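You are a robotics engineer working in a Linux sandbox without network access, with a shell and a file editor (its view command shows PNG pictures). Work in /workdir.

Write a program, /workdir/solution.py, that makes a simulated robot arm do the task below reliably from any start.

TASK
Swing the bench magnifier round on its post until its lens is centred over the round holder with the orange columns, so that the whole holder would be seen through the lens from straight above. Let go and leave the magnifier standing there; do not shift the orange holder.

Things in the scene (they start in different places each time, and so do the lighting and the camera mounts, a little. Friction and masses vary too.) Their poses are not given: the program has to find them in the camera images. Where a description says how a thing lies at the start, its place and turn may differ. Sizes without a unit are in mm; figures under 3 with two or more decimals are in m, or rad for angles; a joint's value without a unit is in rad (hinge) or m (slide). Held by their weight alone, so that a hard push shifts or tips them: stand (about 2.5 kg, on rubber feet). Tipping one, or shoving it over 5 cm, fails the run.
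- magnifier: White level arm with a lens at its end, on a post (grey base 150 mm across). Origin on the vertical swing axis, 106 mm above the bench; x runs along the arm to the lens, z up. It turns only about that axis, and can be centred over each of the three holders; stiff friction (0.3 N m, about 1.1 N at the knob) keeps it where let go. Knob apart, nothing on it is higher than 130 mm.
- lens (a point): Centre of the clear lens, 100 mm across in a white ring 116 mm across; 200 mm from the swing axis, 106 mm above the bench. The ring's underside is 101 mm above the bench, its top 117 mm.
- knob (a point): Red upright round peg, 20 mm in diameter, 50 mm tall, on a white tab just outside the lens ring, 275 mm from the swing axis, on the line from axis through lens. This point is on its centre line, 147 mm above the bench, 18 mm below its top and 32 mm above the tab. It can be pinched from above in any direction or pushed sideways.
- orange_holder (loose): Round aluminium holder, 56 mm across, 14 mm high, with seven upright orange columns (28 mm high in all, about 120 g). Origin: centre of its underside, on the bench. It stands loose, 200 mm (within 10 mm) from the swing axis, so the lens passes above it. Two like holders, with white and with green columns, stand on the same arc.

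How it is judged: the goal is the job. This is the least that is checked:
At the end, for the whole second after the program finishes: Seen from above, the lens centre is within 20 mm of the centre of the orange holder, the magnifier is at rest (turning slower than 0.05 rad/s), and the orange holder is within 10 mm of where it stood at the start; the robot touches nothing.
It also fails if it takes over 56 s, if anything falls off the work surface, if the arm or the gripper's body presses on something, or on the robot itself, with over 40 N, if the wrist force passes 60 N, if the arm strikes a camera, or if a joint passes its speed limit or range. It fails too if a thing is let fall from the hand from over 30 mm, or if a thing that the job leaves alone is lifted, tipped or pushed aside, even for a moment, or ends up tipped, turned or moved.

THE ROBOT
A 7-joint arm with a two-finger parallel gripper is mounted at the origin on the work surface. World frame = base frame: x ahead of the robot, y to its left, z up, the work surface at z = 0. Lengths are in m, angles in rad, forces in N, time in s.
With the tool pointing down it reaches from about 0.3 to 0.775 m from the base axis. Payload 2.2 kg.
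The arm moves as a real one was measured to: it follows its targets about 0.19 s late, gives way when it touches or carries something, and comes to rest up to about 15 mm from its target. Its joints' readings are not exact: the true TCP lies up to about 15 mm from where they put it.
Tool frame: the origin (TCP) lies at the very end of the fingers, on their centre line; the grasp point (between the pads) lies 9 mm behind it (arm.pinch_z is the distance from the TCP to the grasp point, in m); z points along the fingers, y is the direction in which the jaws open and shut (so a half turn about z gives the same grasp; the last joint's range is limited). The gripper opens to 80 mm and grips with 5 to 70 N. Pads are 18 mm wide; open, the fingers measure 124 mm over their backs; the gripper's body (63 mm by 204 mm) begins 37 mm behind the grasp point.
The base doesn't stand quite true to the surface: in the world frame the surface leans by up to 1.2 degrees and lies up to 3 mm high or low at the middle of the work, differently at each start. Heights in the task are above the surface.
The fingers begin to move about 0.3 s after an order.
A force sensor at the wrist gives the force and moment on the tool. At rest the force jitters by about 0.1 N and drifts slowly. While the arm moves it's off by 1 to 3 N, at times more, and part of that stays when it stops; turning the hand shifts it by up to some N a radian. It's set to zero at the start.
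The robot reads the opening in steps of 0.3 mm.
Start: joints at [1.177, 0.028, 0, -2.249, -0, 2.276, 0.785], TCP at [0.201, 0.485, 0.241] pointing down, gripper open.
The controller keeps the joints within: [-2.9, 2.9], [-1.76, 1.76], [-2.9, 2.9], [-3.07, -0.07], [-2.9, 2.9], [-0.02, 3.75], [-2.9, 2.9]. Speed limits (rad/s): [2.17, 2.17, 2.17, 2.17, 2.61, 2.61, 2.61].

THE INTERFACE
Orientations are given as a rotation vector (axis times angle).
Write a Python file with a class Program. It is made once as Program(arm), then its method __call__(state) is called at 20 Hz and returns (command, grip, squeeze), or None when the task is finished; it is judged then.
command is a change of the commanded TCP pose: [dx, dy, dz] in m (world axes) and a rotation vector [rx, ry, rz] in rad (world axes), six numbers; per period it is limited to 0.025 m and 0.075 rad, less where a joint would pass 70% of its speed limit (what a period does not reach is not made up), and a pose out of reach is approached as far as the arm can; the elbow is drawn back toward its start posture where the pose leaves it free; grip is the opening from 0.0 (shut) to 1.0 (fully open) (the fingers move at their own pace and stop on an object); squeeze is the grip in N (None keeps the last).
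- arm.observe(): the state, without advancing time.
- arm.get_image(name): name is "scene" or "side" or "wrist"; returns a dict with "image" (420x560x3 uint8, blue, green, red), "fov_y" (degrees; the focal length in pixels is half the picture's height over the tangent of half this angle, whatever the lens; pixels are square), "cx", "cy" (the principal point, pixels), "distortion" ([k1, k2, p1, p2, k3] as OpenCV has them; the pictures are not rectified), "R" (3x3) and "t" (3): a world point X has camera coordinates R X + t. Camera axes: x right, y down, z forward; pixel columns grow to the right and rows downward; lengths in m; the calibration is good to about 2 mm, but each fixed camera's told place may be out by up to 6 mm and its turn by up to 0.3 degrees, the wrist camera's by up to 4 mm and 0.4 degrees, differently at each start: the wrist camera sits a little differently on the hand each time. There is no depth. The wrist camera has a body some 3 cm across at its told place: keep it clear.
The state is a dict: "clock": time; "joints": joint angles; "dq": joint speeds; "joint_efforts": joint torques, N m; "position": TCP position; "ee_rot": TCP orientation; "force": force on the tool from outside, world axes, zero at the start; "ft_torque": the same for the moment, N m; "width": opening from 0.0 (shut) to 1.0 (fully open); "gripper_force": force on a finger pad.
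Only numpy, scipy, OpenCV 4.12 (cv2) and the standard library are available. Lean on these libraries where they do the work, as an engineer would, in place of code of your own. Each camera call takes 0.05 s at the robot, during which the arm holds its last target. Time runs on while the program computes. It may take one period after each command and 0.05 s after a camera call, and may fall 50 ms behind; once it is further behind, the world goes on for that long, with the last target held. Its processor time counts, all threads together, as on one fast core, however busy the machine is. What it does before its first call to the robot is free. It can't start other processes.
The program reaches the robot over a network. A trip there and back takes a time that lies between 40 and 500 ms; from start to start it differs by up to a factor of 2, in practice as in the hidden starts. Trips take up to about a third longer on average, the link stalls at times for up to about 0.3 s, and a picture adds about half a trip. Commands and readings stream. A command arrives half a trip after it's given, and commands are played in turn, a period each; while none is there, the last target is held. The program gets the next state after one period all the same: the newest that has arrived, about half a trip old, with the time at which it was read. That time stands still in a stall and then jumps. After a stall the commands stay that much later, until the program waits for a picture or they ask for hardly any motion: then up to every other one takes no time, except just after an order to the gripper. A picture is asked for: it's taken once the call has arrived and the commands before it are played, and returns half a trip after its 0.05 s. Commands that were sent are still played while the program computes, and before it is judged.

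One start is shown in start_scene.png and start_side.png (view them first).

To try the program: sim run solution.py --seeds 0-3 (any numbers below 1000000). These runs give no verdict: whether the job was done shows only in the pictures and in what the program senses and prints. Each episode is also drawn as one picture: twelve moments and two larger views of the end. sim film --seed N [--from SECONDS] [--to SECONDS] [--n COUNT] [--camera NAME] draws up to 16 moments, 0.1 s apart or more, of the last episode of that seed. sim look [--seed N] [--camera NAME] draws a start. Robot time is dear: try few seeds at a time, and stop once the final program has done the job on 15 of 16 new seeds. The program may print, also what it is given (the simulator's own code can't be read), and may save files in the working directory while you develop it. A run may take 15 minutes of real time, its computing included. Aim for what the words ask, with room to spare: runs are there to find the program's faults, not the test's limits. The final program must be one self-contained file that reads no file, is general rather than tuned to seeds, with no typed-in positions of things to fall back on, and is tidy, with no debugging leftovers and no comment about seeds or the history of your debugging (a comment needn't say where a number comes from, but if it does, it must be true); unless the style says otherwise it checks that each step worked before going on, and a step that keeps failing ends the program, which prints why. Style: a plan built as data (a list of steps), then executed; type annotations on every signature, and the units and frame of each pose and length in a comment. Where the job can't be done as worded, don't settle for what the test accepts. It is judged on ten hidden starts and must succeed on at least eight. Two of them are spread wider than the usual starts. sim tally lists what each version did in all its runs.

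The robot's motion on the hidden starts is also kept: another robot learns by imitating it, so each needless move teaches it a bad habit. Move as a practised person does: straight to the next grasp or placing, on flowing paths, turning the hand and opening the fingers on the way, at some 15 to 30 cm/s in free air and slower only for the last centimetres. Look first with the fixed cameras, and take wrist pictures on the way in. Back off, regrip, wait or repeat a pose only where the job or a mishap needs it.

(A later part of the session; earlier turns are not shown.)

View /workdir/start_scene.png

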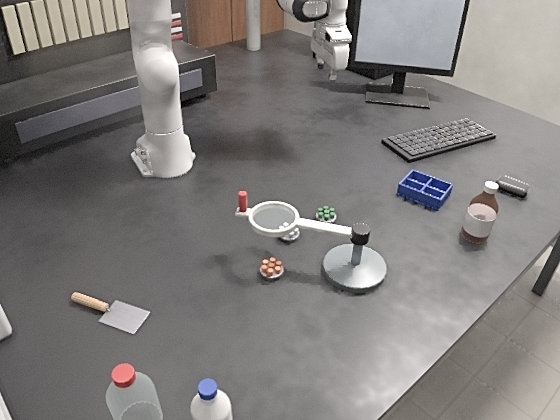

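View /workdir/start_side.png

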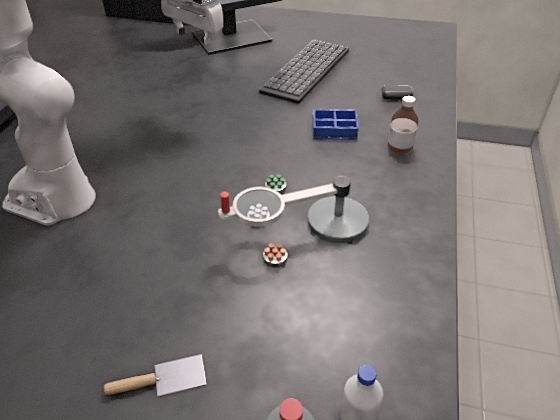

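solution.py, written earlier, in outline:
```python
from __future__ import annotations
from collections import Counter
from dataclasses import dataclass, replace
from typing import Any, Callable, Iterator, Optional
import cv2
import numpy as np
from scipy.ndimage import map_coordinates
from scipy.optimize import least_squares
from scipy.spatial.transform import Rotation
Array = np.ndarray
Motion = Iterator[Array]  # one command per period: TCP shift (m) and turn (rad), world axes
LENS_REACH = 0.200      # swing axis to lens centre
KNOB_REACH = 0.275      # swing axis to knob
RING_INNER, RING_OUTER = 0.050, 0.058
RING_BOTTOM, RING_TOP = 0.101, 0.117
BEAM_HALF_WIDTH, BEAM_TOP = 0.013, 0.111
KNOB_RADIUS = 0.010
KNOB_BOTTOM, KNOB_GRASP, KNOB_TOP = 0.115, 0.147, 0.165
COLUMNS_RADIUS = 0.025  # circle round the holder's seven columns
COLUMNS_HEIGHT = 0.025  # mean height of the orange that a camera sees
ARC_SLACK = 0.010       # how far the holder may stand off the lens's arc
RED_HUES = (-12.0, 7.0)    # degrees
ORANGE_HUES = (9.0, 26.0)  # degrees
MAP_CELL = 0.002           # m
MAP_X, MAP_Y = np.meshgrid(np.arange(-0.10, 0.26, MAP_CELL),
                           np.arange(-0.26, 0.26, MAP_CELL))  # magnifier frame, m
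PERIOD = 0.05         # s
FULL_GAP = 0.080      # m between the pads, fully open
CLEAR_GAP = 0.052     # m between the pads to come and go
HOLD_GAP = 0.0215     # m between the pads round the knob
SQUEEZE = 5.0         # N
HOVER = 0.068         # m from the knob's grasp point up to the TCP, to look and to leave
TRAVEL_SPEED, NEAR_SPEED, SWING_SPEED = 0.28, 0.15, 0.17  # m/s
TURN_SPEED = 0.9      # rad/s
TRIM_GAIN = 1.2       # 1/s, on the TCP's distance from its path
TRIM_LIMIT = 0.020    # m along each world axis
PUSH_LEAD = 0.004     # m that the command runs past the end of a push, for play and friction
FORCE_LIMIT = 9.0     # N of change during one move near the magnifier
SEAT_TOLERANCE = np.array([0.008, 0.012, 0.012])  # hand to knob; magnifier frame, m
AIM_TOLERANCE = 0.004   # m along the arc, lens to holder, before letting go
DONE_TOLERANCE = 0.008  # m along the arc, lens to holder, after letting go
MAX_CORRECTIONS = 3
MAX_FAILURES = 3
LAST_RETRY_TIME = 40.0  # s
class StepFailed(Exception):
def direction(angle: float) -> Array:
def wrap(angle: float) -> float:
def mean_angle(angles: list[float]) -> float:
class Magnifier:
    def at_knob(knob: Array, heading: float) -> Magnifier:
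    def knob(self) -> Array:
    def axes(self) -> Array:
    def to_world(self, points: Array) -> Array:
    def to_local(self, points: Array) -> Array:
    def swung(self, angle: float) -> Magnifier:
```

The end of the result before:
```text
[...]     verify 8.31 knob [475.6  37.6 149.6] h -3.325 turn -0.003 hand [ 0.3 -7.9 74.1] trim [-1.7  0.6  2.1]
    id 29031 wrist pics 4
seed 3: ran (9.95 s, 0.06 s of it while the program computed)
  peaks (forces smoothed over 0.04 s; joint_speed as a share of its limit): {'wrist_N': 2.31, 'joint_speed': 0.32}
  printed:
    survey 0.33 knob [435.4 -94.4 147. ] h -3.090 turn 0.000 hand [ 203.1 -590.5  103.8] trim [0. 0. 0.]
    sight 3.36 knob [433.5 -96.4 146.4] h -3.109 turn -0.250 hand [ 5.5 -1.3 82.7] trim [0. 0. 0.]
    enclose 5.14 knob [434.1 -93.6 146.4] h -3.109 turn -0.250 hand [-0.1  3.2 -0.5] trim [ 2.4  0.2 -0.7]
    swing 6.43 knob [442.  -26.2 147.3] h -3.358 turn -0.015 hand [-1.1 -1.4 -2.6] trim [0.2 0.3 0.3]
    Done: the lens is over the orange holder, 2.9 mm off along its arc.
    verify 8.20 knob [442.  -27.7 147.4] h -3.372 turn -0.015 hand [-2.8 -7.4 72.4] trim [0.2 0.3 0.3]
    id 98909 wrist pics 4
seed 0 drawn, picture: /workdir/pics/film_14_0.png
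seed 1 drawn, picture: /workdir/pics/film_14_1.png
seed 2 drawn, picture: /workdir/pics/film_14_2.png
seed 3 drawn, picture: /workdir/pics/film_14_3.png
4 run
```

```bash
cd /workdir; cat > ev.py <<'E'
import pickle,sys,glob
from solution import *
np.set_printoptions(precision=1,suppress=True,linewidth=200)
for k in sys.argv[1:]:
  log,sh=pickle.load(open('data/r%05d.pkl'%int(k),'rb'));print('==',k)
  for a,b in zip(sh[:2],sh[-2:]):
    try:
      va,vb=View(a[2]),View(b[2]);ma,mb=[fit_magnifier(v,search_magnifier(v),False) for v in(va,vb)]
      h=find_holder([orange_map(vb,mb)]);print('  ',a[1],'end miss (radial,arc)',(h-[.2,0])*1e3,'foot moved',(mb.foot-ma.foot)[:2]*1e3)
    except StepFailed as e:print('  ',a[1],e)
  for tag,n,x,st in sh:
    if tag in('swing','verify'):
      v=View(x);R=Rotation.from_rotvec(st['ee_rot']).as_matrix();yaw=np.arctan2(R[1,0],R[0,0]);kk=st['position'].copy();kk[2]=.147
      m=fit_magnifier(v,Magnifier.at_knob(kk,yaw+np.pi),True);h=find_holder([orange_map(v,m)])
      print('  ',tag,(h-[.2,0])*1e3,'cam lag',((v.eye-st['position'])@R*1e3)[1].round(1)+9.4)
E
python3 ev.py 20071 94386 29031 98909
python3 - <<'E'
import pickle,numpy as np
np.set_printoptions(precision=1,suppress=True,linewidth=200)
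log,sh=pickle.load(open('/workdir/data/r20071.pkl','rb'))
for a,b in list(zip(log,log[1:]))[40::2]:
    tag,st,g,y,gap,tr=b;dt=st['clock']-a[1]['clock']
    print(tag,'%.2f'%st['clock'],g*1e3,st['position']*1e3,'v %.0f'%(1e3*np.linalg.norm(st['position']-a[1]['position'])/max(dt,1e-3)),st['force'],'%.1f'%(st['width']*80))
E
```

View /workdir/pics/film_14_3.png

```text
== 20071
   scene end miss (radial,arc) [-10.8  -1.2] foot moved [-1.3  1.4]
   side end miss (radial,arc) [-5.4 -0.3] foot moved [2.7 1.5]
   swing [-3.9 -5.8] cam lag 1.0
   swing [-4. -3.] cam lag 0.20000000000000107
   verify [-4.8 -2.8] cam lag -0.40000000000000036
== 94386
   scene end miss (radial,arc) [0.6 4.9] foot moved [ 1.5 -0.6]
   side end miss (radial,arc) [1.8 5.7] foot moved [-0.1 -0.2]
   swing [ 2.5 -6.5] cam lag 0.5999999999999996
   swing [ 3.1 -0.3] cam lag 1.3000000000000007
   verify [3.  1.4] cam lag -0.40000000000000036
== 29031
   scene end miss (radial,arc) [-5.  0.] foot moved [0.1 0.4]
   side end miss (radial,arc) [-3.2  0.2] foot moved [2.3 0.7]
   swing [-3.5 -0.7] cam lag -0.29999999999999893
   verify [-3.2 -0.8] cam lag -0.09999999999999964
== 98909
   scene end miss (radial,arc) [ 0. -2.] foot moved [ 1.  -1.7]
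   side end miss (radial,arc) [-0.6  3. ] foot moved [ 1.7 -0.3]
   swing [ 2.6 -3. ] cam lag -0.29999999999999893
   verify [ 2.3 -2.9] cam lag -0.09999999999999964
reach 2.42 [411.2   4.  249.4] [377.1  93.6 247.9] v 274 [ 0.6 -0.1 -0.9] 52.0
reach 2.52 [422.3 -21.6 248.1] [384.6  67.8 248.6] v 268 [-0.4 -0.5 -0.2] 52.0
reach 2.62 [433.4 -47.2 246.4] [392.8  42.4 250.4] v 267 [ 0.6 -0.6 -0. ] 52.0
reach 2.73 [444.6 -72.7 243.9] [402.5  14.7 251.8] v 272 [ 1.   0.3 -0.9] 52.0
reach 2.82 [455.6 -98.2 240.3] [410.2  -7.1 252.3] v 278 [ 0.8 -0.1  0.1] 52.0
reach 2.91 [ 466.1 -122.3  234.7] [418.9 -31.3 252.1] v 282 [ 1.  -0.9 -0. ] 52.0
reach 3.02 [ 473.8 -140.   226.8] [430.7 -61.  250.7] v 270 [ 0.6 -1.1  1.2] 52.0
reach 3.12 [ 476.9 -147.1  218.5] [441.  -85.6 248.2] v 267 [ 0.8 -0.3 -0.1] 52.0
reach 3.23 [ 477.1 -147.7  215.1] [ 451.9 -111.2  243.8] v 256 [ 1.2 -1.4 -0.1] 52.0
descend 3.33 [ 477.1 -147.7  215. ] [ 459.9 -129.5  237.7] v 218 [ 1.7 -2.3  0.2] 52.0
descend 3.63 [ 477.7 -148.8  213.7] [ 471.  -148.6  215.1] v 40 [ 0.5 -0.8 -1.3] 52.0
descend 3.73 [ 479.4 -152.6  209.6] [ 472.2 -147.4  213.9] v 17 [ 0.8 -0.3 -0.6] 52.0
descend 3.83 [ 482.1 -158.6  201.2] [ 473.2 -146.7  214.4] v 13 [ 0.7 -0.5  0.1] 52.0
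descend 3.94 [ 483.7 -162.   188.1] [ 474.1 -147.2  214.8] v 11 [ 0.4  0.1 -0.2] 52.0
descend 4.03 [ 484.1 -162.9  173.9] [ 475.3 -149.4  213.6] v 38 [0.2 0.3 0.8] 52.0
descend 4.13 [ 484.2 -163.1  160.1] [ 477.2 -153.9  208.8] v 78 [ 1.  -1.5  0.7] 52.0
descend 4.22 [ 484.2 -163.1  149.5] [ 478.7 -157.8  201.5] v 106 [ 1.2 -1.1  1.1] 52.0
descend 4.33 [ 484.2 -163.1  143.6] [ 480.6 -161.1  186.8] v 136 [ 0.3 -0.8  0.2] 52.0
descend 4.44 [ 484.2 -163.1  141.8] [ 482.3 -161.9  171.3] v 145 [ 1.  -0.8 -0.1] 52.0
enclose 4.53 [ 484.2 -163.1  141.8] [ 483.1 -161.7  159.9] v 131 [ 1.1  0.  -0.5] 52.0
enclose 4.63 [ 484.2 -163.1  141.8] [ 483.3 -161.4  148.5] v 92 [ 1.  -0.2 -0.8] 52.0
enclose 4.73 [ 484.2 -163.1  141.8] [ 483.2 -161.5  142.7] v 47 [ 0.9 -0.6 -0.5] 52.0
enclose 5.03 [ 484.2 -163.1  141.8] [ 485.  -162.6  142.1] v 8 [ 0.7 -0.5 -0.3] 46.5
enclose 5.14 [ 484.2 -163.1  141.8] [ 485.2 -162.8  142.2] v 3 [ 0.6 -0.6 -0.3] 36.5
enclose 5.22 [ 484.2 -163.1  141.8] [ 485.3 -162.8  142.2] v 2 [ 0.7 -0.5 -0.1] 28.2
swing 5.33 [ 484.  -162.5  141.8] [ 485.5 -162.   141.9] v 9 [-0.3  0.1  0.4] 22.1
swing 5.43 [ 482.3 -158.7  141.8] [ 485.6 -161.5  141.7] v 5 [ 0.6 -0.2 -0.2] 21.6
swing 5.53 [ 478.7 -149.6  141.9] [ 485.6 -161.4  141.5] v 2 [ 0.4 -0.3  0.3] 21.6
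swing 5.62 [ 473.8 -135.8  142. ] [ 485.6 -161.3  141.3] v 4 [ 0.5 -0.4 -0.1] 21.6
swing 5.72 [ 469.1 -119.9  142. ] [ 485.9 -160.2  141. ] v 18 [ 1.  -1.4  0.3] 21.6
swing 5.81 [ 465.3 -103.7  142.1] [ 486.2 -157.3  140.5] v 46 [ 0.9 -2.4  0.8] 21.6
swing 5.93 [462.6 -87.3 142.1] [ 484.5 -147.3  138.9] v 101 [ 1.5 -2.5  1.3] 21.6
swing 6.03 [460.7 -70.7 142.2] [ 481.2 -134.1  137.9] v 148 [ 0.8 -2.7  0.9] 21.6
swing 6.12 [459.9 -54.1 142.2] [ 477.8 -120.5  137.5] v 174 [ 0.1 -2.3  0.5] 21.6
swing 6.22 [460.1 -37.4 142.2] [ 473.4 -101.2  137.7] v 184 [ 0.2 -2.9 -0.3] 21.6
swing 6.34 [461.2 -20.8 142.3] [470.1 -80.2 138. ] v 181 [ 1.3 -2.1 -0.7] 21.6
swing 6.42 [463.4  -4.3 142.3] [468.5 -67.  138.3] v 175 [ 0.8 -1.7 -1.4] 21.6
swing 6.53 [466.5  12.1 142.3] [467.  -48.7 139.2] v 168 [ 1.1 -2.9 -1. ] 21.6
swing 6.63 [470.6  28.2 142.3] [466.2 -30.9 140.3] v 164 [ 1.4 -2.2 -0.7] 21.6
swing 6.74 [475.7  44.1 142.3] [466.6 -13.6 141.4] v 158 [ 1.3 -2.5 -0.4] 21.6
swing 6.84 [481.7  59.6 142.3] [467.    2.  141.9] v 156 [ 2.1 -2.8  0.2] 21.6
swing 6.92 [488.6  74.8 142.3] [467.2  15.  142.3] v 157 [ 0.9 -2.3  0. ] 21.6
swing 7.04 [496.5  89.5 142.3] [468.7  33.3 144. ] v 158 [ 1.1 -2.9 -0.5] 21.6
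swing 7.12 [505.2 103.7 142.3] [470.8  45.  145.8] v 159 [ 0.5 -2.2 -0.3] 21.6
swing 7.23 [514.7 117.2 142.3] [476.1  62.7 148. ] v 160 [ 0.4 -1.8 -1. ] 21.6
swing 7.33 [523.8 128.7 142.3] [482.6  77.4 148.8] v 162 [ 0.2 -2.8 -1. ] 21.6
swing 7.44 [530.2 136.1 142.3] [490.8  92.9 148.8] v 163 [-1.5 -1.4  0.3] 21.6
swing 7.54 [533.  139.2 142.3] [499.3 106.8 149. ] v 162 [-1.2 -1.   0.4] 21.6
swing 7.62 [533.4 139.7 142.3] [506.8 117.5 149. ] v 154 [-1.5 -1.2  0.2] 21.6
swing 7.73 [533.4 139.7 142.3] [516.  128.1 148.4] v 119 [-0.7 -0.8  1. ] 21.6
swing 7.83 [533.5 139.7 142.4] [522.8 133.2 146.7] v 77 [-0.1 -1.4  1. ] 21.6
swing 8.13 [534.2 139.2 144.1] [529.1 135.  142.3] v 5 [-0.  -2.3  0.5] 21.6
swing 8.23 [535.4 138.7 146.4] [529.1 135.  142.3] v 0 [-0.1 -2.3  0.7] 21.6
swing 8.34 [535.9 139.1 146.7] [529.2 135.  142.5] v 2 [-0.3 -2.5 -0.2] 21.6
swing 8.43 [535.9 139.1 146.7] [529.3 135.  142.5] v 2 [-0.4 -2.5 -0.9] 21.6
release 8.52 [535.9 139.1 146.7] [529.9 135.  143. ] v 12 [-0.6 -2.4 -1.2] 21.6
release 8.88 [535.9 139.1 146.7] [532.2 135.7 144.7] v 0 [-0.7 -2.2 -0.8] 21.6
release 8.97 [535.9 139.1 146.7] [532.2 135.7 144.7] v 0 [-0.5 -2.4 -0.8] 21.6
release 9.09 [535.9 139.1 146.7] [532.2 135.7 144.7] v 0 [-0.7 -2.1 -0.6] 21.6
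release 9.18 [535.9 139.1 146.7] [532.2 135.7 144.7] v 0 [-0.2 -2.2 -0.6] 21.6
withdraw 9.28 [535.9 139.1 146.8] [533.2 135.9 145.6] v 18 [ 0.8 -2.   0.1] 28.4
withdraw 9.38 [535.9 139.1 148.5] [534.4 136.2 146.6] v 14 [ 1.1 -1.7 -0.1] 38.0
withdraw 9.45 [535.9 139.1 154.3] [534.8 136.3 147. ] v 6 [ 0.8 -1.9 -0.1] 44.5
withdraw 9.57 [535.9 139.1 164.8] [535.  136.4 147.1] v 1 [ 0.8 -2.  -0.1] 51.3
withdraw 9.68 [535.9 139.1 178.2] [535.3 136.5 147.4] v 5 [ 0.8 -2.1 -0.3] 52.0
withdraw 9.78 [535.9 139.1 192.2] [535.8 136.6 148.4] v 16 [ 0.5 -2.2 -0.4] 52.0
withdraw 9.88 [535.9 139.1 205.7] [537.4 137.1 152. ] v 43 [ 0.6 -2.3 -0.9] 52.0
withdraw 9.98 [535.9 139.1 216.1] [539.1 137.7 160.1] v 95 [ 0.3 -1.6 -1.2] 52.0
withdraw 10.06 [535.9 139.1 221.9] [540.2 138.1 169.3] v 133 [ 1.3 -1.  -0.5] 52.0
withdraw 10.18 [535.9 139.1 223.7] [541.3 138.7 187.7] v 153 [ 0.8 -1.4 -0.2] 52.0
verify 10.28 [535.9 139.1 223.7] [541.4 138.8 201.1] v 140 [ 0.5 -2.4  0.4] 52.0
```

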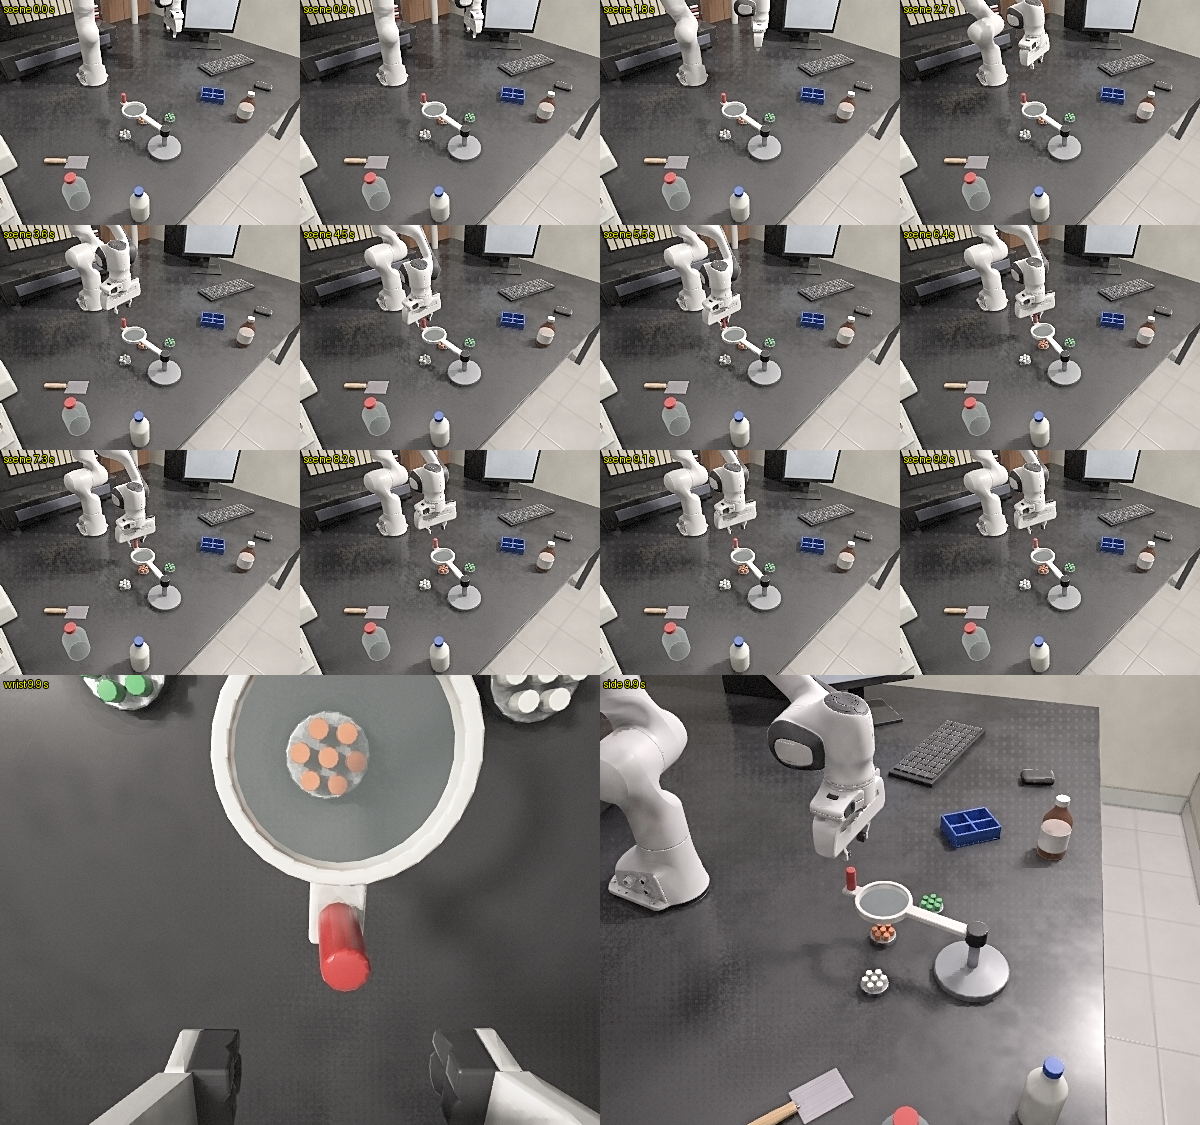

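```bash
cd /workdir; cat > t3.py <<'E'
import pickle,glob,solution as S
from solution import *
S.MAP_X,S.MAP_Y=X,Y=np.meshgrid(np.arange(-.26,.26,.002),np.arange(-.26,.26,.002))
def sc(maps):
    offsets = np.arange(-22, 23) * MAP_CELL
    radius = np.hypot(*np.meshgrid(offsets, offsets))
    disc = np.clip((COLUMNS_RADIUS - radius) / 0.006 + 0.5, 0, 1)
    surround = (1 - disc) * (radius < offsets[-1])
    orange, other = np.nansum(maps, axis=0), np.nansum(1 - np.array(maps), axis=0)
    return (cv2.filter2D(orange, -1, disc - surround) - 0.3 * cv2.filter2D(other, -1, disc))/disc.sum()
def scores(view):
    height = (RING_BOTTOM + RING_TOP) / 2
    ring = [circle(LENS_REACH, radius, height, 28)[0] for radius in (0.054, 0.034, 0.074)]
    beam = [beam_line(side, height) for side in (0.0, -0.030, 0.030)]
    probes = np.concatenate([ring, beam], axis=1) - [KNOB_REACH, 0, KNOB_GRASP]
    headings = np.radians(np.arange(0, 360, 1.5))
    turns = Rotation.from_rotvec(np.outer(headings, [0, 0, 1])).as_matrix()
    probes = np.einsum("hij,knj->khni", turns, probes);o=[]
    for knob in knob_candidates(view):
        on, left, right = sample(view.whiteness, view.project(probes + knob))
        o.append(round(float(np.nan_to_num(np.tanh((on - np.maximum(left, right)) / 40)).mean(axis=1).max()),2))
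    return o
if __name__=='__main__':
 for f in sorted(glob.glob('data/c*.pkl'))+sorted(glob.glob('data/r*.pkl'))*(len(__import__('sys').argv)>1):
  d=pickle.load(open(f,'rb'));maps=[];o=[]
  if not isinstance(d,dict):d={s[1]:s[2] for s in d[1][:2]}
  for n in('scene','side'):
    v=View(d[n]);m=fit_magnifier(v,search_magnifier(v),False);maps.append(orange_map(v,m));o.append(scores(v))
  s=sc(maps);b=np.unravel_index(s.argmax(),s.shape);t=s.max();s[np.hypot(X-X[b],Y-Y[b])<.06]=-9;c=np.unravel_index(s.argmax(),s.shape)
  print(f,o,'holder %.2f at %.0f'%(t,np.degrees(np.arctan2(Y[b],X[b]))),'other %.2f r %.3f a %.0f'%(s.max(),np.hypot(X[c],Y[c]),np.degrees(np.arctan2(Y[c],X[c]))))
E
python3 t3.py
```

```text
data/c00.pkl [[-0.04, 0.93, 0.05], [0.94, 0.06]] holder 0.61 at -14 other -0.11 r 0.153 a -29
data/c01.pkl [[0.05, 0.87, 0.04], [0.94, 0.18]] holder 1.26 at -59 other 0.17 r 0.211 a -171
data/c02.pkl [[0.02, 0.04, 0.9, 0.07], [0.84, 0.05]] holder 1.06 at -66 other -0.02 r 0.098 a -62
data/c03.pkl [[0.93, 0.06], [0.9, 0.13]] holder 0.80 at -21 other -0.03 r 0.110 a -53
data/c04.pkl [[0.89, 0.0], [0.91, 0.12]] holder 1.27 at 19 other 0.00 r 0.356 a 134
data/c05.pkl [[0.12, -0.01, 0.91, 0.17], [0.82]] holder 1.44 at 26 other -0.00 r 0.119 a -65
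data/c06.pkl [[-0.02, 0.91, 0.05], [0.94, 0.1]] holder 0.84 at -17 other -0.01 r 0.108 a -60
data/c07.pkl [[0.81, -0.02], [0.84, 0.12]] holder 1.27 at 15 other -0.01 r 0.106 a -65
```

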